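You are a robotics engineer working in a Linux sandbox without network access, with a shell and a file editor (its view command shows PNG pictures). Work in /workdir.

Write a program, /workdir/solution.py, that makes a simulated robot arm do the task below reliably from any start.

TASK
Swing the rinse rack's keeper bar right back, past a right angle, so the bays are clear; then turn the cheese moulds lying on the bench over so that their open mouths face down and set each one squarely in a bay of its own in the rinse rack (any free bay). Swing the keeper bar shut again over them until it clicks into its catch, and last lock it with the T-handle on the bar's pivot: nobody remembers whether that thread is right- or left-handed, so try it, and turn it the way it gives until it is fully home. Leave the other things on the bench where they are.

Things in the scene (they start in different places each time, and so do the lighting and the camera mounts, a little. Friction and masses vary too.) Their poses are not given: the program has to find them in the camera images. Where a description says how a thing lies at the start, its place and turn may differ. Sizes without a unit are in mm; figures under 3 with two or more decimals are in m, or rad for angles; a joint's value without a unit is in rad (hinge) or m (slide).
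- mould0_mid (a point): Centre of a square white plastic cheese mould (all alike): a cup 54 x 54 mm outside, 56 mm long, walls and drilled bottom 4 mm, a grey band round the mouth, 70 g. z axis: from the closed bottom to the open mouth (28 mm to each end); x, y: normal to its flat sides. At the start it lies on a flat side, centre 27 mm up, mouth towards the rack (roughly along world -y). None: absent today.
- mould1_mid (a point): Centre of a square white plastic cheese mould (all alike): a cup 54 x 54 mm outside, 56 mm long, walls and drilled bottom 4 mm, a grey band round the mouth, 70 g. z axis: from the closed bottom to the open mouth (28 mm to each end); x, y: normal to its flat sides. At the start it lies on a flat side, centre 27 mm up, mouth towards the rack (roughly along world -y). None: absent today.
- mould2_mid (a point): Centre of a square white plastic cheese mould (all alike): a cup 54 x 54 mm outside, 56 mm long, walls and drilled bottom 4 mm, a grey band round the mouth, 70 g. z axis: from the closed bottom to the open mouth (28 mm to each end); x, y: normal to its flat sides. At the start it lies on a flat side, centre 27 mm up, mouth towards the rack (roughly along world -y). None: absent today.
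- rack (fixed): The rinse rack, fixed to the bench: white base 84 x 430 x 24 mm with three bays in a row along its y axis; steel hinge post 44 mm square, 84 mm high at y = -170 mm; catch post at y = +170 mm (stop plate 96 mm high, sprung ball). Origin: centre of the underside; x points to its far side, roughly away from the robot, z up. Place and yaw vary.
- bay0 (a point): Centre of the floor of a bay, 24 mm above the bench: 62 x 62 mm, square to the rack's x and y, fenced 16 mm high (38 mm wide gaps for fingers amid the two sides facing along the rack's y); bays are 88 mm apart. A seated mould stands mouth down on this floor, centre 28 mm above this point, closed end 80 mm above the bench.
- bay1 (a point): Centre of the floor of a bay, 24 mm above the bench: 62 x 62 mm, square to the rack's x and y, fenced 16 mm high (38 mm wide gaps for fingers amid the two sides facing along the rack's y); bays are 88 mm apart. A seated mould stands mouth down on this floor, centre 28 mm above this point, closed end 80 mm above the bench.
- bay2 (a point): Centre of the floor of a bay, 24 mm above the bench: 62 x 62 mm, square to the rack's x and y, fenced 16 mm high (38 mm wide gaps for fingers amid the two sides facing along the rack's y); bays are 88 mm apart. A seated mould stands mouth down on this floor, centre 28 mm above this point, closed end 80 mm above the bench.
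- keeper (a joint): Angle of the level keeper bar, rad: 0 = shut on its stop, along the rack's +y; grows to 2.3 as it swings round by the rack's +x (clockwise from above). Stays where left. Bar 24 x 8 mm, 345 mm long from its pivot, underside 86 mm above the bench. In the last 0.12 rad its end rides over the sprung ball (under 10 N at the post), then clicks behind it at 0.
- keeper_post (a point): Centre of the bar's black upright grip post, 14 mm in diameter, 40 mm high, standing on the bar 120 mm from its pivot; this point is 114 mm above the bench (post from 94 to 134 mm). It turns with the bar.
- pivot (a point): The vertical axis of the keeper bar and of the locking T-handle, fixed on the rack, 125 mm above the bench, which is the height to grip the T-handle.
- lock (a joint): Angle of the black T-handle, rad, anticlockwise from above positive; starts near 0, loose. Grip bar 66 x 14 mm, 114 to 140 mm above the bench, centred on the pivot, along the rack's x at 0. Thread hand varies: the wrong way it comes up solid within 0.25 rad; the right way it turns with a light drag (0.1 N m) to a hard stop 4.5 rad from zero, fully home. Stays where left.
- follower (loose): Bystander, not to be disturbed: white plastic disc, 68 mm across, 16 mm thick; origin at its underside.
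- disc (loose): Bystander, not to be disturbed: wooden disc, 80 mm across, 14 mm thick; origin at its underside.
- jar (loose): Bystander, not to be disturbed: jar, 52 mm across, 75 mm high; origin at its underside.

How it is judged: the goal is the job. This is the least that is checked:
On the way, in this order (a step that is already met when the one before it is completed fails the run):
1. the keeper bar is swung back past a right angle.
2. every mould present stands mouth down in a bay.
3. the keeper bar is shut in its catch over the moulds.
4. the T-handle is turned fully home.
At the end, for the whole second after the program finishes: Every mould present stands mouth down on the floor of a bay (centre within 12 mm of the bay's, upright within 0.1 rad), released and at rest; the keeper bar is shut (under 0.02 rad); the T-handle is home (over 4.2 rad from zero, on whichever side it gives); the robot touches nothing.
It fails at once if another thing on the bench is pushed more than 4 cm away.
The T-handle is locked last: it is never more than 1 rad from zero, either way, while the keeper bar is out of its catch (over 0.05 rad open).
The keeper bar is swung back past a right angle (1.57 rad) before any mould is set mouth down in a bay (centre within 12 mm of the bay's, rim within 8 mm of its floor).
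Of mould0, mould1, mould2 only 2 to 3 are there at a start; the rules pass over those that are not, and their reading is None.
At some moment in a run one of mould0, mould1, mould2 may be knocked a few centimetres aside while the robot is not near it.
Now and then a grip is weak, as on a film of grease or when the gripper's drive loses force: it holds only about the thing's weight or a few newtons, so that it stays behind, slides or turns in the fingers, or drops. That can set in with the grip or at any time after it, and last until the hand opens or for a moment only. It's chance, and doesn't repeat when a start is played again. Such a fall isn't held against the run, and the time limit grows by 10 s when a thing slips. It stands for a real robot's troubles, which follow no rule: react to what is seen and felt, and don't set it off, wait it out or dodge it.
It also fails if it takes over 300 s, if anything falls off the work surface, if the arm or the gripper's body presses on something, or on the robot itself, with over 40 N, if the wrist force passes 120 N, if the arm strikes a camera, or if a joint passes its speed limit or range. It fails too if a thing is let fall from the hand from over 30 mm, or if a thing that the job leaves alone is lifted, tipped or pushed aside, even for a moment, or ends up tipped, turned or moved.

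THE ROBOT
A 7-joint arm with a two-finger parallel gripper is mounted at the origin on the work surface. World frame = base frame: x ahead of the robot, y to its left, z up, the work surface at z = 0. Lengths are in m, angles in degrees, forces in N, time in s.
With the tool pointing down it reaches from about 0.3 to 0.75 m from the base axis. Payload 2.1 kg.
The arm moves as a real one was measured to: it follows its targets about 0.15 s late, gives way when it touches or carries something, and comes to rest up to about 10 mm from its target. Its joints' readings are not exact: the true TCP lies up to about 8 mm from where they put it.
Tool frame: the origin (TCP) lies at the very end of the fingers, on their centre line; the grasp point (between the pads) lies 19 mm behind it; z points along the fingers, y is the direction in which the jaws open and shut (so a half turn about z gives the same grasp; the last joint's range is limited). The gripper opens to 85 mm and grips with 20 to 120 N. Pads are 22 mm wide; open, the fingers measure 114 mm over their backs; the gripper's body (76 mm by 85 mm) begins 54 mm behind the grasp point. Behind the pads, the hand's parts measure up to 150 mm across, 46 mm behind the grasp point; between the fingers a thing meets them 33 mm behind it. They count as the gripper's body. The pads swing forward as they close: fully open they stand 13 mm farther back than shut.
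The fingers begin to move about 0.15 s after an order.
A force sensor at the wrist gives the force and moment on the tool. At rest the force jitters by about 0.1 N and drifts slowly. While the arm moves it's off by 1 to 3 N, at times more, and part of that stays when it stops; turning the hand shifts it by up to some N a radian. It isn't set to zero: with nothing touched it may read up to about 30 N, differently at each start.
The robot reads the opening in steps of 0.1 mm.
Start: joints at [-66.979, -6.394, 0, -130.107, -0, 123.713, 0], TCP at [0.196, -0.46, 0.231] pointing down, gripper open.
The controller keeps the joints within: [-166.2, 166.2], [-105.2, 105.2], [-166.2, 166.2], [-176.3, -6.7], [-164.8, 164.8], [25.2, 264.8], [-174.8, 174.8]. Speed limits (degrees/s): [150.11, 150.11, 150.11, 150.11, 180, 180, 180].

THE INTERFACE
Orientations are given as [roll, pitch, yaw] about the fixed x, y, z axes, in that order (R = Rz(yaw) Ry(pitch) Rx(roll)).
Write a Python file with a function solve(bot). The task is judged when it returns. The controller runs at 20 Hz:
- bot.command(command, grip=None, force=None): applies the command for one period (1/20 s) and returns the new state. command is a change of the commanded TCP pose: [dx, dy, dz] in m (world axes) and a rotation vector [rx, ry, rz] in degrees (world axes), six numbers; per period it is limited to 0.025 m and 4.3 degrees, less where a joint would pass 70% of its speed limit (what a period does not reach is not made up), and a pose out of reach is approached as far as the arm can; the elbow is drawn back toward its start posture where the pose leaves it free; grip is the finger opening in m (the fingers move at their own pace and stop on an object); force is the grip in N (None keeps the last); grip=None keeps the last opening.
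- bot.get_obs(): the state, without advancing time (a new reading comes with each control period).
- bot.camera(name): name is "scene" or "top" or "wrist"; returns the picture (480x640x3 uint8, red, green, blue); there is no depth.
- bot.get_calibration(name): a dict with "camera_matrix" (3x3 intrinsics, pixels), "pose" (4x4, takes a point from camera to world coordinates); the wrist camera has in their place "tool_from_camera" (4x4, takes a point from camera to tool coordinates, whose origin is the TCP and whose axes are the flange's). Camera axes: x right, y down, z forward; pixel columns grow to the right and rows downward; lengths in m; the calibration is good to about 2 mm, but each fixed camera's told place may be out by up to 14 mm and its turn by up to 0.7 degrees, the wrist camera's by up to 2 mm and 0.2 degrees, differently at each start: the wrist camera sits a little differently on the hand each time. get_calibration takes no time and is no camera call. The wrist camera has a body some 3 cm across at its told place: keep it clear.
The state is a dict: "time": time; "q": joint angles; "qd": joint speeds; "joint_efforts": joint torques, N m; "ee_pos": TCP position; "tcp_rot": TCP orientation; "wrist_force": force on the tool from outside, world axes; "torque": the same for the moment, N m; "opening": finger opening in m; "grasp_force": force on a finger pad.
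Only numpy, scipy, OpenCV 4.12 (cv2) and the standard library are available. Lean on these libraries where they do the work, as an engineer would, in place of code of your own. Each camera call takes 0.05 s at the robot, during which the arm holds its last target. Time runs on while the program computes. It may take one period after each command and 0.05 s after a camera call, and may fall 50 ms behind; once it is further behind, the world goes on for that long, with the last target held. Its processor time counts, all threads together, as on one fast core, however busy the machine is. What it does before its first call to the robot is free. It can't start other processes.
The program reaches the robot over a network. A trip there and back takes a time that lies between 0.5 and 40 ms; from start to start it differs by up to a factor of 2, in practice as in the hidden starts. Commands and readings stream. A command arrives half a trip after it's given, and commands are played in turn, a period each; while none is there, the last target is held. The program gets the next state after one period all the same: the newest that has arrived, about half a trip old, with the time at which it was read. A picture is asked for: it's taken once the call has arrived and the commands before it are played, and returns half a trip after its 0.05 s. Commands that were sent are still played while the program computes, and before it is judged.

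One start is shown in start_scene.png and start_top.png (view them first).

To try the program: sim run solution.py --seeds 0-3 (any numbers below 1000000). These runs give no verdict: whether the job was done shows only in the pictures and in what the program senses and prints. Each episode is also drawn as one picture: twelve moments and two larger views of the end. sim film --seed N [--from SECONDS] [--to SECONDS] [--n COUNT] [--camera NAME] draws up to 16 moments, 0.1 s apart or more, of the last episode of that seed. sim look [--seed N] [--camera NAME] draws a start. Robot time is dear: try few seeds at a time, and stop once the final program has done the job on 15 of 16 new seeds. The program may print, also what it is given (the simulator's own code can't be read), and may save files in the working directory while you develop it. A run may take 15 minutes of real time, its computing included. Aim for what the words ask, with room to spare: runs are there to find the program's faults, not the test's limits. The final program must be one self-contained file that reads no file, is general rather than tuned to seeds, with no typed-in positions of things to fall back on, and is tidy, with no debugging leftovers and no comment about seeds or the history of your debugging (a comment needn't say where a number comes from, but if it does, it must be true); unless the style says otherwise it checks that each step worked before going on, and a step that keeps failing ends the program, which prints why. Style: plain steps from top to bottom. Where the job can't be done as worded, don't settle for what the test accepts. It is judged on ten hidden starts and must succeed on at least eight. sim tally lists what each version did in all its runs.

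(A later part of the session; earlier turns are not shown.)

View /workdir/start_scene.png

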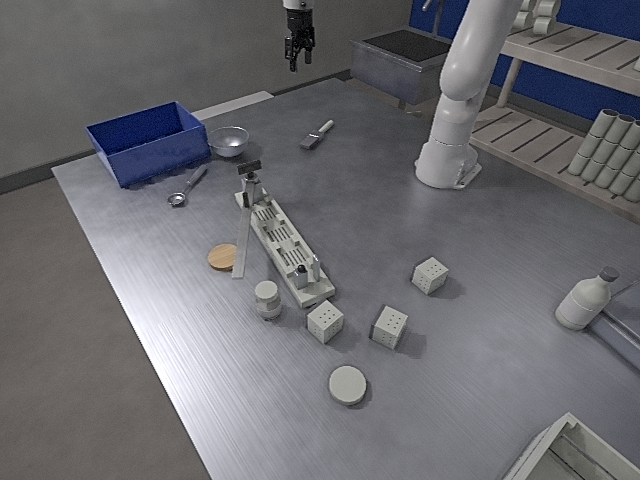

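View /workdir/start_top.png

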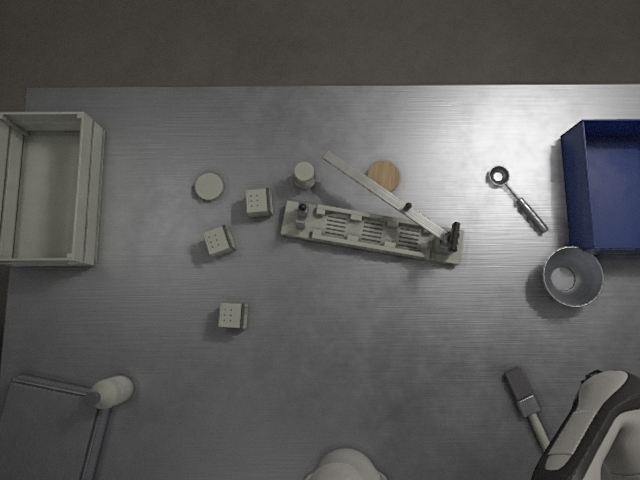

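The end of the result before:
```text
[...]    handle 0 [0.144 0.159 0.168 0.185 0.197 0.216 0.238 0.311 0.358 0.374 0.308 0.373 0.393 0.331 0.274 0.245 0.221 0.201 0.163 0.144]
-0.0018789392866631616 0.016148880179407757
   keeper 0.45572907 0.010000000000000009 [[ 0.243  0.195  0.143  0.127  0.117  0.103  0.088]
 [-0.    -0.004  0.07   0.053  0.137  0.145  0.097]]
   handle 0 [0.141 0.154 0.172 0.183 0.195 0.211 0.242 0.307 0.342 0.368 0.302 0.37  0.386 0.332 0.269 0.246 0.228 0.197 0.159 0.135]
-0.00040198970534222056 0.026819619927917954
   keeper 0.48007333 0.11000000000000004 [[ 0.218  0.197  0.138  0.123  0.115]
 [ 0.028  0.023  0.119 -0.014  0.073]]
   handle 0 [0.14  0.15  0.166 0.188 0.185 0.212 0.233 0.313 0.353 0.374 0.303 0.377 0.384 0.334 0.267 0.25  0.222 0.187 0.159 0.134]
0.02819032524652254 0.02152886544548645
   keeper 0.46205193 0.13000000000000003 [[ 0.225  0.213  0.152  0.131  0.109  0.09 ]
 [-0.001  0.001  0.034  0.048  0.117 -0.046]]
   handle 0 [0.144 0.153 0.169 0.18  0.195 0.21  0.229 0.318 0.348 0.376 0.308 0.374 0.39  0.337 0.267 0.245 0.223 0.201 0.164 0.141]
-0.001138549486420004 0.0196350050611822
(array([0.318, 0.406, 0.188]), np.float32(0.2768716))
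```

```bash
cd /workdir; cat > t3.py <<'E'
from t2 import *
V=views('d/run_1028.pkl')
for r in (.012,.013,.014,.015,.016): print(r,find_round_top(V[6:7],.188,r,(.33,.65)),find_round_top(V[3:9],.188,r,(.33,.65)))
for r in (.02,.021,.022,.023): print(r,find_round_top(V[3:9],.078,r,(-.15,.45)))
E
python3 t3.py; sim run dbg.py --seeds 0,27
```

```text
0.012 (array([0.3  , 0.458, 0.188]), np.float32(0.28773203)) (array([0.3  , 0.458, 0.188]), np.float32(0.28773203))
0.013 (array([0.41 , 0.442, 0.188]), np.float32(0.23805346)) (array([0.498, 0.552, 0.188]), np.float32(0.24151075))
0.014 (array([0.318, 0.406, 0.188]), np.float32(0.26016223)) (array([0.49 , 0.522, 0.188]), np.float32(0.26398504))
0.015 (array([0.318, 0.406, 0.188]), np.float32(0.27687165)) (array([0.318, 0.406, 0.188]), np.float32(0.2768716))
0.016 (array([0.32 , 0.406, 0.188]), np.float32(0.27304968)) (array([0.318, 0.406, 0.188]), np.float32(0.2729458))
0.02 (array([0.716, 0.096, 0.078]), np.float32(0.34604087))
0.021 (array([0.716, 0.096, 0.078]), np.float32(0.4319299))
0.022 (array([0.714, 0.098, 0.078]), np.float32(0.52248734))
0.023 (array([0.714, 0.098, 0.078]), np.float32(0.568508))
seed 0: ran (197.77 s, 5.28 s of it while the program computed)
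  peaks (forces smoothed over 0.04 s; joint_speed as a share of its limit): {'wrist_N': 16.32, 'joint_speed': 0.54}
  printed:
       keeper 0.6635268 0.23000000000000004 [[0.462 ]
     [0.2266]]
       3.0 s  rack at [ 0.586 -0.113  0.005], keeper at 0.23 rad
       keeper 0.5529288 2.0100000000000002 [[0.3629 0.3115 0.1802 0.0982]
     [2.0066 2.0069 1.9728 0.3831]]
      12.0 s  keeper at 2.007 rad
       bay [-0.0014 -0.085   0.0246] 0.39808158150310724
       bay [-0.0026  0.0031  0.0251] 0.3386088254502911
       bay [-0.0038  0.0918  0.025 ] 0.32587378479179463
       round [0.722  0.108  0.0804] 0.58932984
       round [0.272  0.468  0.1904] 0.3250871
      26.8 s  3 moulds found
       grasp [0.3326 0.2699 0.0315] [  0.  33. 107.] 0.078
       at [ 0.2037  0.4986 -0.3391]
       in hand [1.  0.7 1.6] [-1.5 -1.6  1.1]
       set down [0.4135 0.1505 0.0338] [  0. -58. 105.]
       in hand [ 0.1 -0.3 -0.1] [ 0.4  0.3 -0.1]
      43.3 s  mould set down
       grasp [0.4149 0.154  0.0327] [  0.   0. 103.] 0.078
       at [-1.0009  0.2714 -0.4269]
       in hand [ 1.4 -0.5  0.4] [-1.6 -0.7  0.2]
       insert [ 0.7 -0.6  0.3] [ 1.3 -0.7 78.2]
       offset [ 1.6 -2.1 26.5]
      57.1 s  mould seated
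       grasp [0.5903 0.2067 0.0338] [  0.  33. 126.] 0.078
       at [-2.9134 -0.2945 -0.6384]
       in hand [ 2.3 -2.3  1.7] [-1.3 -2.3  0.8]
       set down [0.4727 0.0834 0.0338] [  0. -60.  90.]
       in hand [ 0.2  0.2 -0.6] [-0.5  1.4  0.2]
      73.4 s  mould set down
       grasp [0.4758 0.0859 0.0329] [ 0.  0. 88.] 0.078
       at [-0.6688  0.355  -0.3555]
       in hand [ 1.5 -0.5  0.3] [-1.2 -0.5  0.1]
       insert [1.6 0.5 0.4] [ 1.4 -0.7 78.3]
       offset [ 0.9 -0.2 25.7]
      85.5 s  mould seated
       grasp [0.4887 0.4836 0.0356] [  0.   0. 128.] 0.078
       at [-1.8215  0.9939 -0.0311]
     106.7 s  the grip is weak or the mould slipped as it was lifted
       grasp [0.4901 0.4826 0.0358] [  0.   0. 129.] 0.078
       at [-0.0428  0.0855 -0.1598]
       in hand [2.  0.1 1.5] [-0.8 -1.  -0.5]
       set down [0.4636 0.1242 0.0341] [ 0. -1. 90.]
       in hand [ 0.6 -0.4  0.7] [0.6 0.4 0.2]
     122.2 s  mould set down
       grasp [0.4686 0.127  0.0329] [ 0. 33. 91.] 0.078
       at [-0.7282  0.087  -0.4145]
     128.1 s  the grip is weak or the mould slipped as it was lifted
       grasp [0.4689 0.1268 0.0328] [ 0. 33. 91.] 0.078
       at [-0.4705  0.1069 -0.4547]
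       in hand [ 1.4 -0.6  2.1] [-0.5 -1.6  0.3]
       set down [0.4727 0.0834 0.0335] [  0. -59.  90.]
       in hand [ 0.2  0.5 -0.4] [-0.9  1.   0.5]
     149.2 s  mould set down
       grasp [0.4766 0.0862 0.0334] [ 0.  0. 88.] 0.078
       at [-0.6102  0.2967 -0.3622]
       in hand [ 1.4 -0.4  0.8] [-1.2 -0.7  0.1]
       insert [ 0.9 -1.2  0.6] [ 1.2 -0.7 78.3]
       offset [ 1.  -2.8 27. ]
     164.5 s  mould seated
       keeper 0.6116719 0.14000000000000004 [[ 0.2437  0.1841  0.1697  0.1561  0.1185]
     [-0.0026  0.1479  0.1235  0.1719  0.0958]]
     176.7 s  keeper at -0.003 rad
       handle 0 [0.1391 0.1541 0.1436 0.1529 0.1619 0.2251 0.2687 0.3694 0.3951 0.4188 0.5971 0.456  0.431  0.4211 0.3129 0.2844 0.2719 0.2633 0.2379 0.2172]
       turn 0.0554093386555056 0.6 0.5445906613444944 0.05434349361469923 0.012502000000000001
       turn 0.5994565873115171 2.531737225190229 1.9322806378787116 -8.093274338093204e-05 0.012502000000000001
       handle 2.5269859457834487 [0.0876 0.1032 0.1245 0.1569 0.1636 0.2277 0.2803 0.336  0.4242 0.4634 0.4045 0.4422 0.3361 0.3051 0.2336 0.1984 0.1775 0.1747 0.1281 0.1254]
     186.0 s  T-handle at 2.44 rad
       turn 2.4416011521967445 4.2 1.7583988478032557 0.22961363150335076 0.012502000000000001
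       turn 4.173100249778555 4.9 0.3034208143327872 1.0186231438279079 0.012502000000000001
       handle 4.5096043367858085 [0.1985 0.2271 0.2563 0.2182 0.2589 0.2729 0.2938 0.3186 0.3678 0.3458 0.3566 0.4136 0.3557 0.3065 0.2869 0.2744 0.3202 0.2333 0.2265 0.2198]
     196.3 s  T-handle at 4.55 rad, solid
     196.3 s  done: 3 moulds seated, keeper shut, T-handle home
    d/run_5031.pkl
seed 27: ran (105.53 s, 3.02 s of it while the program computed)
  peaks (forces smoothed over 0.04 s; joint_speed as a share of its limit): {'wrist_N': 14.0, 'joint_speed': 0.55}
  printed:
       keeper 0.67657316 0.9100000000000001 [[0.4915 0.3817 0.1281]
     [0.9233 0.9226 0.8568]]
       3.2 s  rack at [ 0.519 -0.094  0.004], keeper at 0.92 rad
       keeper 0.5593482 1.9900000000000002 [[0.3368 0.2226 0.1402]
     [1.9966 1.9941 1.9553]]
      10.8 s  keeper at 1.997 rad
       bay [-0.0005 -0.0871  0.024 ] 0.3888185032079935
       bay [-0.0015  0.0015  0.0246] 0.36557616199624654
       bay [-0.0027  0.0905  0.0244] 0.3617251787683856
       round [0.766  0.08   0.0791] 0.4758653
       round [0.28   0.4    0.1891] 0.26754996
      25.9 s  3 moulds found
       grasp [0.506  0.2112 0.032 ] [-0. 33. 86.] 0.078
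       at [ 0.5302  0.2698 -1.1864]
       in hand [1.2 0.2 1. ] [-1.2 -2.   1. ]
       set down [0.4135 0.1505 0.032 ] [  0. -59.  90.]
       in hand [-0.3 -0.5  1.2] [ 0.8 -1.3 -0.1]
      42.6 s  mould set down
       grasp [0.4169 0.1506 0.0314] [ 0. -0. 88.] 0.078
       at [-1.0933  0.2839 -1.3857]
       in hand [ 1.4 -1.8  0.3] [-0.3 -0.2 -0.1]
       insert [0.5 0.4 0. ] [ 0.3 -0.3 85.2]
       offset [ 1.  -1.6 26.9]
      55.4 s  mould seated
       grasp [0.6742 0.0928 0.0321] [  0. -28.  75.] 0.078
       at [-0.9257 -0.4795 -1.3557]
       in hand [ 1.7 -1.5  1.9] [-0.6 -0.5  0.7]
       set down [0.4    0.     0.0307] [  0. -29.  90.]
       in hand [-0.   0.  -0.2] [ 0.1 -0.1 -0. ]
      69.5 s  mould set down
       grasp [0.4037 0.0029 0.031 ] [ 0. 33. 89.] 0.078
       at [-0.6879 -0.1991 -1.3749]
       not seen in hand
       in hand [0. 0. 0.] [0. 0. 0.]
       set down [0.3985 0.0349 0.0319] [  0. -57.  75.]
       in hand [ 2.5 -1.8  1.1] [ 0.6 -1.1 -0.4]
      84.2 s  mould set down
       grasp [0.4024 0.0346 0.0317] [ 0.  0. 74.] 0.078
       at [-0.9418  0.8701 -1.5165]
       in hand [ 1.2 -1.5  0.9] [-0.9 -0.4  0. ]
       insert [ 0.7  0.1 -0.2] [ 0.3 -0.5 85.3]
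       offset [ 1.2 -1.7 27.1]
      97.5 s  mould seated
     104.0 s  stopped: a mould lies where the hand cannot get hold of it
    d/run_4231.pkl
seed 0 drawn, picture: /workdir/pics/film_7_0.png
seed 27 drawn, picture: /workdir/pics/film_7_27.png
2 run
```

View /workdir/pics/film_7_0.png

```bash
cd /workdir; python3 sh.py d/run_4231.pkl; python3 sh.py d/run_5031.pkl;  python3 lg.py d/run_5031.pkl 86 110 8; python3 sh.py d/run_4231.pkl 7,9,10,21,22,23,27,28,-1; cp m.png m2.png; python3 sh.py d/run_5031.pkl 10,-4,-3,-2,-1,2
```

View /workdir/m2.png

View /workdir/m.png

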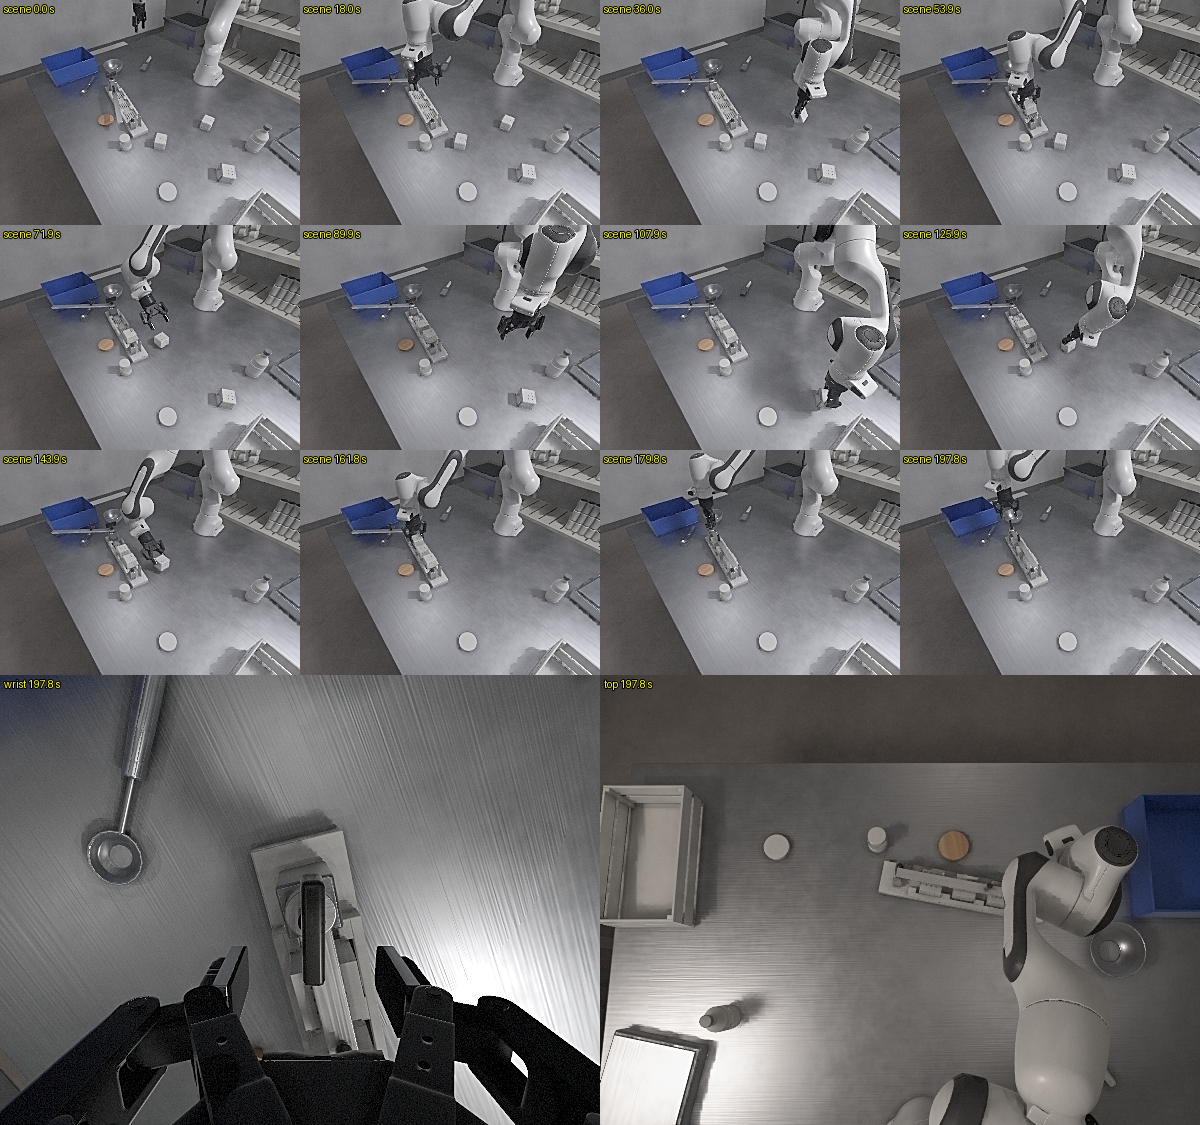

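```text
[(0, 0.1), (1, 3.2), (2, 10.8), (3, 13.4), (4, 14.6), (5, 15.9), (6, 18.5), (7, 20.0), (8, 21.5), (9, 23.0), (10, 24.4), (11, 25.9), (12, 28.3), (13, 30.0), (14, 33.8), (15, 38.0), (16, 42.6), (17, 43.4), (18, 44.5), (19, 48.1), (20, 50.8), (21, 55.4), (22, 56.7), (23, 58.4), (24, 62.3), (25, 65.4), (26, 69.5), (27, 70.2), (28, 72.1), (29, 75.8), (30, 79.5), (31, 84.2), (32, 85.4), (33, 86.7), (34, 90.4), (35, 92.9), (36, 97.5), (37, 101.1), (38, 104.0)]
[(0, 0.1), (1, 3.0), (2, 12.0), (3, 14.6), (4, 15.8), (5, 16.9), (6, 19.5), (7, 20.8), (8, 22.4), (9, 23.8), (10, 25.3), (11, 26.8), (12, 29.3), (13, 31.0), (14, 34.6), (15, 38.7), (16, 43.3), (17, 44.2), (18, 45.5), (19, 49.6), (20, 52.5), (21, 57.1), (22, 58.8), (23, 60.7), (24, 64.5), (25, 68.6), (26, 73.4), (27, 74.1), (28, 75.3), (29, 79.0), (30, 81.3), (31, 85.5), (32, 88.6), (33, 91.2), (34, 92.8), (35, 94.0), (36, 95.3), (37, 96.9), (38, 98.5), (39, 101.4), (40, 103.0), (41, 106.7), (42, 111.1), (43, 112.7), (44, 115.8), (45, 118.6), (46, 122.2), (47, 122.8), (48, 124.5), (49, 128.1), (50, 133.2), (51, 134.8), (52, 136.5), (53, 140.3), (54, 144.4), (55, 149.2), (56, 150.8), (57, 152.7), (58, 153.8), (59, 157.1), (60, 159.9), (61, 164.5), (62, 176.7), (63, 178.0), (64, 186.0), (65, 196.3)]
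86.21 [570.7 -31.2 168.5] [581.9 -74.4 164.6] [-179.8    0.2   79.2] F [  2.6   2.4 -12.6] -0.04 85.0 0 [  -7   13    0 -116    0  129  -86]
86.61 [555.6  85.0 162.6] [561.7  46.6 162.0] [-179.8    0.4   81.9] F [  2.5   3.4 -11.5] -0.04 85.0 0 [   0    9    5 -122   -2  131  -76]
87.01 [541.5 203.1 154.7] [541.6 160.8 159.0] [179.9   0.3  84.2] F [  2.1   2.9 -12.1] -0.04 85.0 0 [   8   10    9 -122   -3  131  -66]
87.41 [524.9 321.3 148.9] [525.1 278.4 152.9] [179.9  -0.1  86.7] F [  0.8   4.2 -13.6] -0.04 85.0 0 [  17   15   12 -116   -4  130  -56]
87.81 [508.9 438.7 143.4] [506.9 394.7 148.4] [-180.0   -0.1   89.1] F [  1.8   2.9 -12.9] -0.04 85.0 0 [  26   23   13 -104   -6  127  -47]
88.21 [496.3 472.7 144.4] [492.9 475.4 141.9] [-179.8   -0.1   90.7] F [  2.0   4.4 -12.6] -0.03 85.0 0 [ 34  31  12 -93  -7 123 -43]
88.67 [493.4 470.7 148.7] [497.4 471.5 140.7] [179.8   0.5  90.4] F [  2.1   3.5 -12.3] -0.04 85.0 0 [ 35  31  11 -93  -7 123 -43]
89.08 [491.6 471.8 200.6] [498.6 473.7 174.0] [-179.8    0.1   90.3] F [  1.1   3.0 -12.4] -0.04 85.0 0 [ 35  29  10 -90  -5 119 -44]
89.47 [466.4 406.4 215.2] [489.2 450.0 202.8] [-179.8    0.5   83.8] F [  1.9   5.4 -11.7] -0.03 85.0 0 [ 36  24   7 -94  -3 117 -39]
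89.88 [435.7 308.9 235.0] [457.8 348.5 227.5] [179.7   0.9  59.3] F [  1.8   3.0 -10.6] -0.05 85.0 0 [  36    7    1 -114   -1  120  -21]
90.28 [401.7 201.7 256.2] [424.7 247.7 245.2] [179.7   0.4  33.4] F [  0.8   4.7 -13.5] -0.03 85.0 0 [  33   -8   -2 -130   -1  121   -3]
90.67 [377.0 118.9 271.9] [391.6 147.7 265.6] [179.7   0.1   8.3] F [  0.9   5.8 -11.9] -0.01 85.0 0 [  25  -23   -4 -141   -2  118   14]
91.08 [381.5 118.0 271.6] [379.7 117.1 271.9] [179.9  -0.2   1.1] F [  1.6   6.3 -12.3] 0.01 85.0 0 [  22  -27   -4 -144   -3  117   18]
91.55 [376.4 189.7 270.4] [377.5 140.2 271.2] [179.6  -0.1   0.4] F [  1.3   4.2 -12.6] -0.01 85.0 0 [  23  -26   -2 -143   -1  117   21]
91.95 [357.8 305.1 270.0] [358.5 251.9 271.5] [179.3  -0.4   0.6] F [  1.0   6.5 -12.7] -0.01 85.0 0 [  28  -20    7 -137    2  118   33]
92.35 [343.2 359.8 271.1] [342.2 351.2 269.5] [179.6  -0.0   0.6] F [  0.4   7.6 -11.4] 0.01 85.0 0 [  33  -10   12 -128    2  118   44]
92.75 [341.5 358.0 271.6] [342.6 358.7 268.2] [179.8   0.2   0.4] F [  1.6   6.3 -12.2] 0.00 85.0 0 [  34   -9   12 -127    2  118   44]
93.22 [412.6 360.9 271.0] [366.0 356.5 273.9] [179.6  -0.5   0.5] F [  0.5   6.3 -12.8] -0.01 85.0 0 [  35   -7    9 -124    1  117   43]
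93.62 [481.9 357.3 271.5] [468.9 357.1 268.5] [179.6  -0.3   0.3] F [  2.8   6.1 -12.5] 0.01 85.0 0 [  34    7    4 -108   -1  115   38]
94.09 [484.6 357.8 271.3] [484.6 358.0 267.6] [179.6  -0.2   0.3] F [  1.4   6.4 -12.1] 0.01 85.0 0 [  33    9    3 -105   -1  114   37]
94.49 [556.6 333.3 271.5] [512.7 343.9 274.1] [179.5  -0.4   0.5] F [  0.6   7.8 -11.2] 0.01 85.0 0 [  33   11    2 -101   -1  113   34]
94.89 [620.8 300.6 271.5] [609.8 300.0 269.2] [179.2  -0.4   0.2] F [  3.1   5.9 -12.0] 0.00 85.0 0 [ 27  23  -1 -85  -1 108  26]
95.42 [621.8 296.4 271.5] [623.9 295.7 268.0] [179.2  -0.4   0.3] F [  1.4   6.3 -12.4] -0.00 85.0 0 [ 27  26  -1 -81   0 107  25]
95.83 [654.7 229.7 271.0] [637.8 264.4 268.8] [179.0  -0.5   0.6] F [  0.0   7.5 -11.8] 0.00 85.0 0 [ 24  26  -2 -81   0 107  22]
96.22 [696.9 135.0 271.5] [680.7 157.4 272.0] [179.0  -0.4   0.3] F [  3.1   5.7 -11.7] 0.00 85.0 0 [ 16  27  -4 -78   1 106  12]
96.62 [701.5 118.0 271.6] [702.1 113.7 269.4] [179.2  -0.3   0.2] F [  1.6   6.6 -12.0] 0.01 85.0 0 [ 12  30  -4 -74   1 105   8]
97.28 [675.5 106.3 271.4] [700.7 115.3 268.9] [179.2  -0.2   0.4] F [  2.6   6.7 -11.8] 0.00 85.0 0 [ 13  30  -4 -75   1 105   8]
97.67 [601.5  73.9 271.5] [638.9  87.7 272.5] [179.4   0.4   0.2] F [  1.1   6.9 -12.0] -0.01 85.0 0 [ 12  17  -4 -94   1 110   7]
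98.08 [543.6  46.9 271.8] [564.8  57.6 270.0] [179.4   0.4   0.3] F [  2.0   6.6 -12.7] -0.00 85.0 0 [  10    3   -4 -112    0  115    6]
98.81 [543.8  50.6 269.6] [538.7  47.8 272.1] [179.6   0.2   0.3] F [  1.7   6.3 -12.2] -0.00 85.0 0 [  10   -2   -4 -118   -1  116    5]
99.21 [537.3 128.6 244.6] [536.5  82.2 259.5] [179.6   0.0   8.9] F [  0.9   4.4 -11.4] -0.02 85.0 0 [  11   -1   -2 -119   -1  118    0]
99.61 [531.4 238.2 212.0] [522.5 195.4 225.3] [179.6   0.1  31.6] F [  0.8   4.8 -10.8] -0.03 85.0 0 [  16    4    4 -119   -1  123  -10]
100.01 [521.5 352.6 177.5] [512.6 305.8 192.8] [179.7   0.3  54.9] F [  2.0   4.8 -12.2] -0.05 85.0 0 [  22   12    9 -113   -3  125  -22]
100.41 [505.9 457.9 146.0] [501.7 418.1 159.7] [179.8   0.0  78.1] F [  1.7   4.3 -12.5] -0.04 85.0 0 [  29   24   12 -101   -6  125  -34]
100.81 [496.4 478.9 141.3] [494.2 481.8 137.2] [-179.9   -0.0   90.0] F [  1.7   3.6 -12.7] -0.04 85.0 0 [ 34  32  13 -91  -8 123 -41]
101.21 [496.4 478.9 141.3] [498.4 478.3 136.8] [179.6   0.5  89.8] F [  2.3   3.4 -12.2] -0.05 85.0 0 [ 35  32  11 -91  -8 123 -41]
101.74 [498.6 480.8 133.0] [499.2 477.8 136.3] [179.5   0.8  93.3] F [  2.8   3.1 -12.0] -0.04 77.9 0 [ 36  32  10 -91  -7 123 -45]
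102.14 [495.4 482.0 117.8] [493.4 476.7 125.4] [-179.9    0.8  115.1] F [  2.9   2.8 -12.2] -0.03 77.9 0 [ 36  32  10 -93  -7 124 -67]
102.54 [495.5 482.0 107.5] [490.6 478.6 114.8] [-179.6    0.5  127.9] F [  3.4   2.8 -12.1] -0.01 77.9 0 [ 36  33  10 -93  -7 125 -79]
103.06 [491.3 481.0 107.7] [490.7 477.4 106.7] [-179.5    0.8  128.1] F [  3.5   3.0 -12.0] -0.02 77.9 0 [ 36  34  10 -93  -7 126 -79]
103.46 [490.2 481.6 107.2] [490.1 477.5 105.9] [-179.4    0.9  128.8] F [  3.9   2.9 -12.1] -0.00 77.9 0 [ 37  34   9 -93  -7 126 -80]
103.86 [493.2 485.6 101.0] [489.8 478.1 105.0] [-179.5    0.8  128.4] F [  3.6   3.1 -12.0] -0.02 77.9 0 [ 38  34   7 -93  -6 126 -80]
104.26 [492.7 488.2  78.4] [490.3 480.8  90.4] [179.8   0.9 128.4] F [  3.3   3.4 -12.1] -0.01 77.9 0 [ 40  35   6 -94  -6 129 -80]
104.66 [492.1 490.3  55.4] [489.3 482.9  65.9] [179.9   0.2 128.3] F [  3.6   2.7 -12.4] -0.01 77.9 0 [ 40  37   5 -94  -5 131 -81]
105.06 [492.0 492.0  35.7] [488.1 483.8  43.3] [-179.9   -0.2  128.6] F [  3.1   3.1 -11.5] -0.01 77.9 0 [ 41  39   5 -94  -4 133 -82]
105.46 [487.5 488.6  36.6] [486.9 484.7  35.6] [-179.9   -0.8  128.7] F [  3.7   2.9 -12.2] -0.01 77.9 0 [ 41  40   5 -94  -3 134 -82]
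105.86 [485.0 486.0  39.0] [487.8 486.0  37.4] [180.0  -0.8 128.7] F [  3.5   2.9 -13.0] -0.02 52.9 56 [ 41  40   4 -94  -3 134 -83]
106.26 [481.7 484.4  62.6] [487.1 487.1  43.3] [180.0  -1.2 128.7] F [  3.6   3.1 -13.7] -0.01 53.7 11 [ 41  39   4 -94  -2 133 -83]
106.72 [487.5 488.6  64.6] [488.3 486.7  64.0] [179.8  -0.9 128.7] F [  3.6   3.0 -12.9] -0.01 53.7 11 [ 42  37   3 -94  -2 131 -83]
107.12 [491.5 489.8  55.6] [488.5 485.5  62.1] [179.9  -0.6 128.8] F [  4.0   3.3 -12.4] -0.02 53.7 11 [ 42  37   3 -94  -2 131 -83]
107.53 [492.6 489.7  42.4] [487.7 483.4  48.8] [-179.7   -0.2  128.8] F [  3.6   3.4 -12.7] -0.02 53.7 11 [ 43  39   2 -94  -2 132 -83]
107.92 [493.2 490.1  30.0] [488.6 483.6  36.1] [-179.9   -0.1  128.8] F [  3.5   2.8 -12.1] -0.00 53.9 11 [ 43  40   2 -94  -2 134 -83]
108.33 [488.9 486.2  29.7] [488.8 483.6  30.8] [-180.0   -0.0  128.9] F [  3.5   3.1 -11.9] -0.01 64.4 0 [ 43  40   2 -94  -2 134 -83]
108.72 [483.4 481.5  38.5] [488.9 483.5  30.8] [-180.0    0.0  128.9] F [  3.4   3.0 -11.9] -0.01 77.9 0 [ 43  40   2 -94  -2 134 -83]
109.12 [483.0 481.8  74.4] [490.3 485.5  53.5] [179.6  -0.2 128.6] F [  3.5   3.7 -12.6] -0.02 77.9 0 [ 43  38   2 -94  -1 133 -83]
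109.53 [486.0 484.0 106.6] [490.6 485.5  93.5] [179.7  -0.1 128.6] F [  3.7   3.0 -11.9] -0.03 77.9 0 [ 43  35   2 -93  -1 129 -83]
109.92 [485.5 484.2 118.7] [490.6 485.5 109.2] [179.7  -0.0 128.6] F [  3.9   3.2 -12.3] -0.01 85.0 0 [ 43  33   2 -93  -1 127 -83]
```

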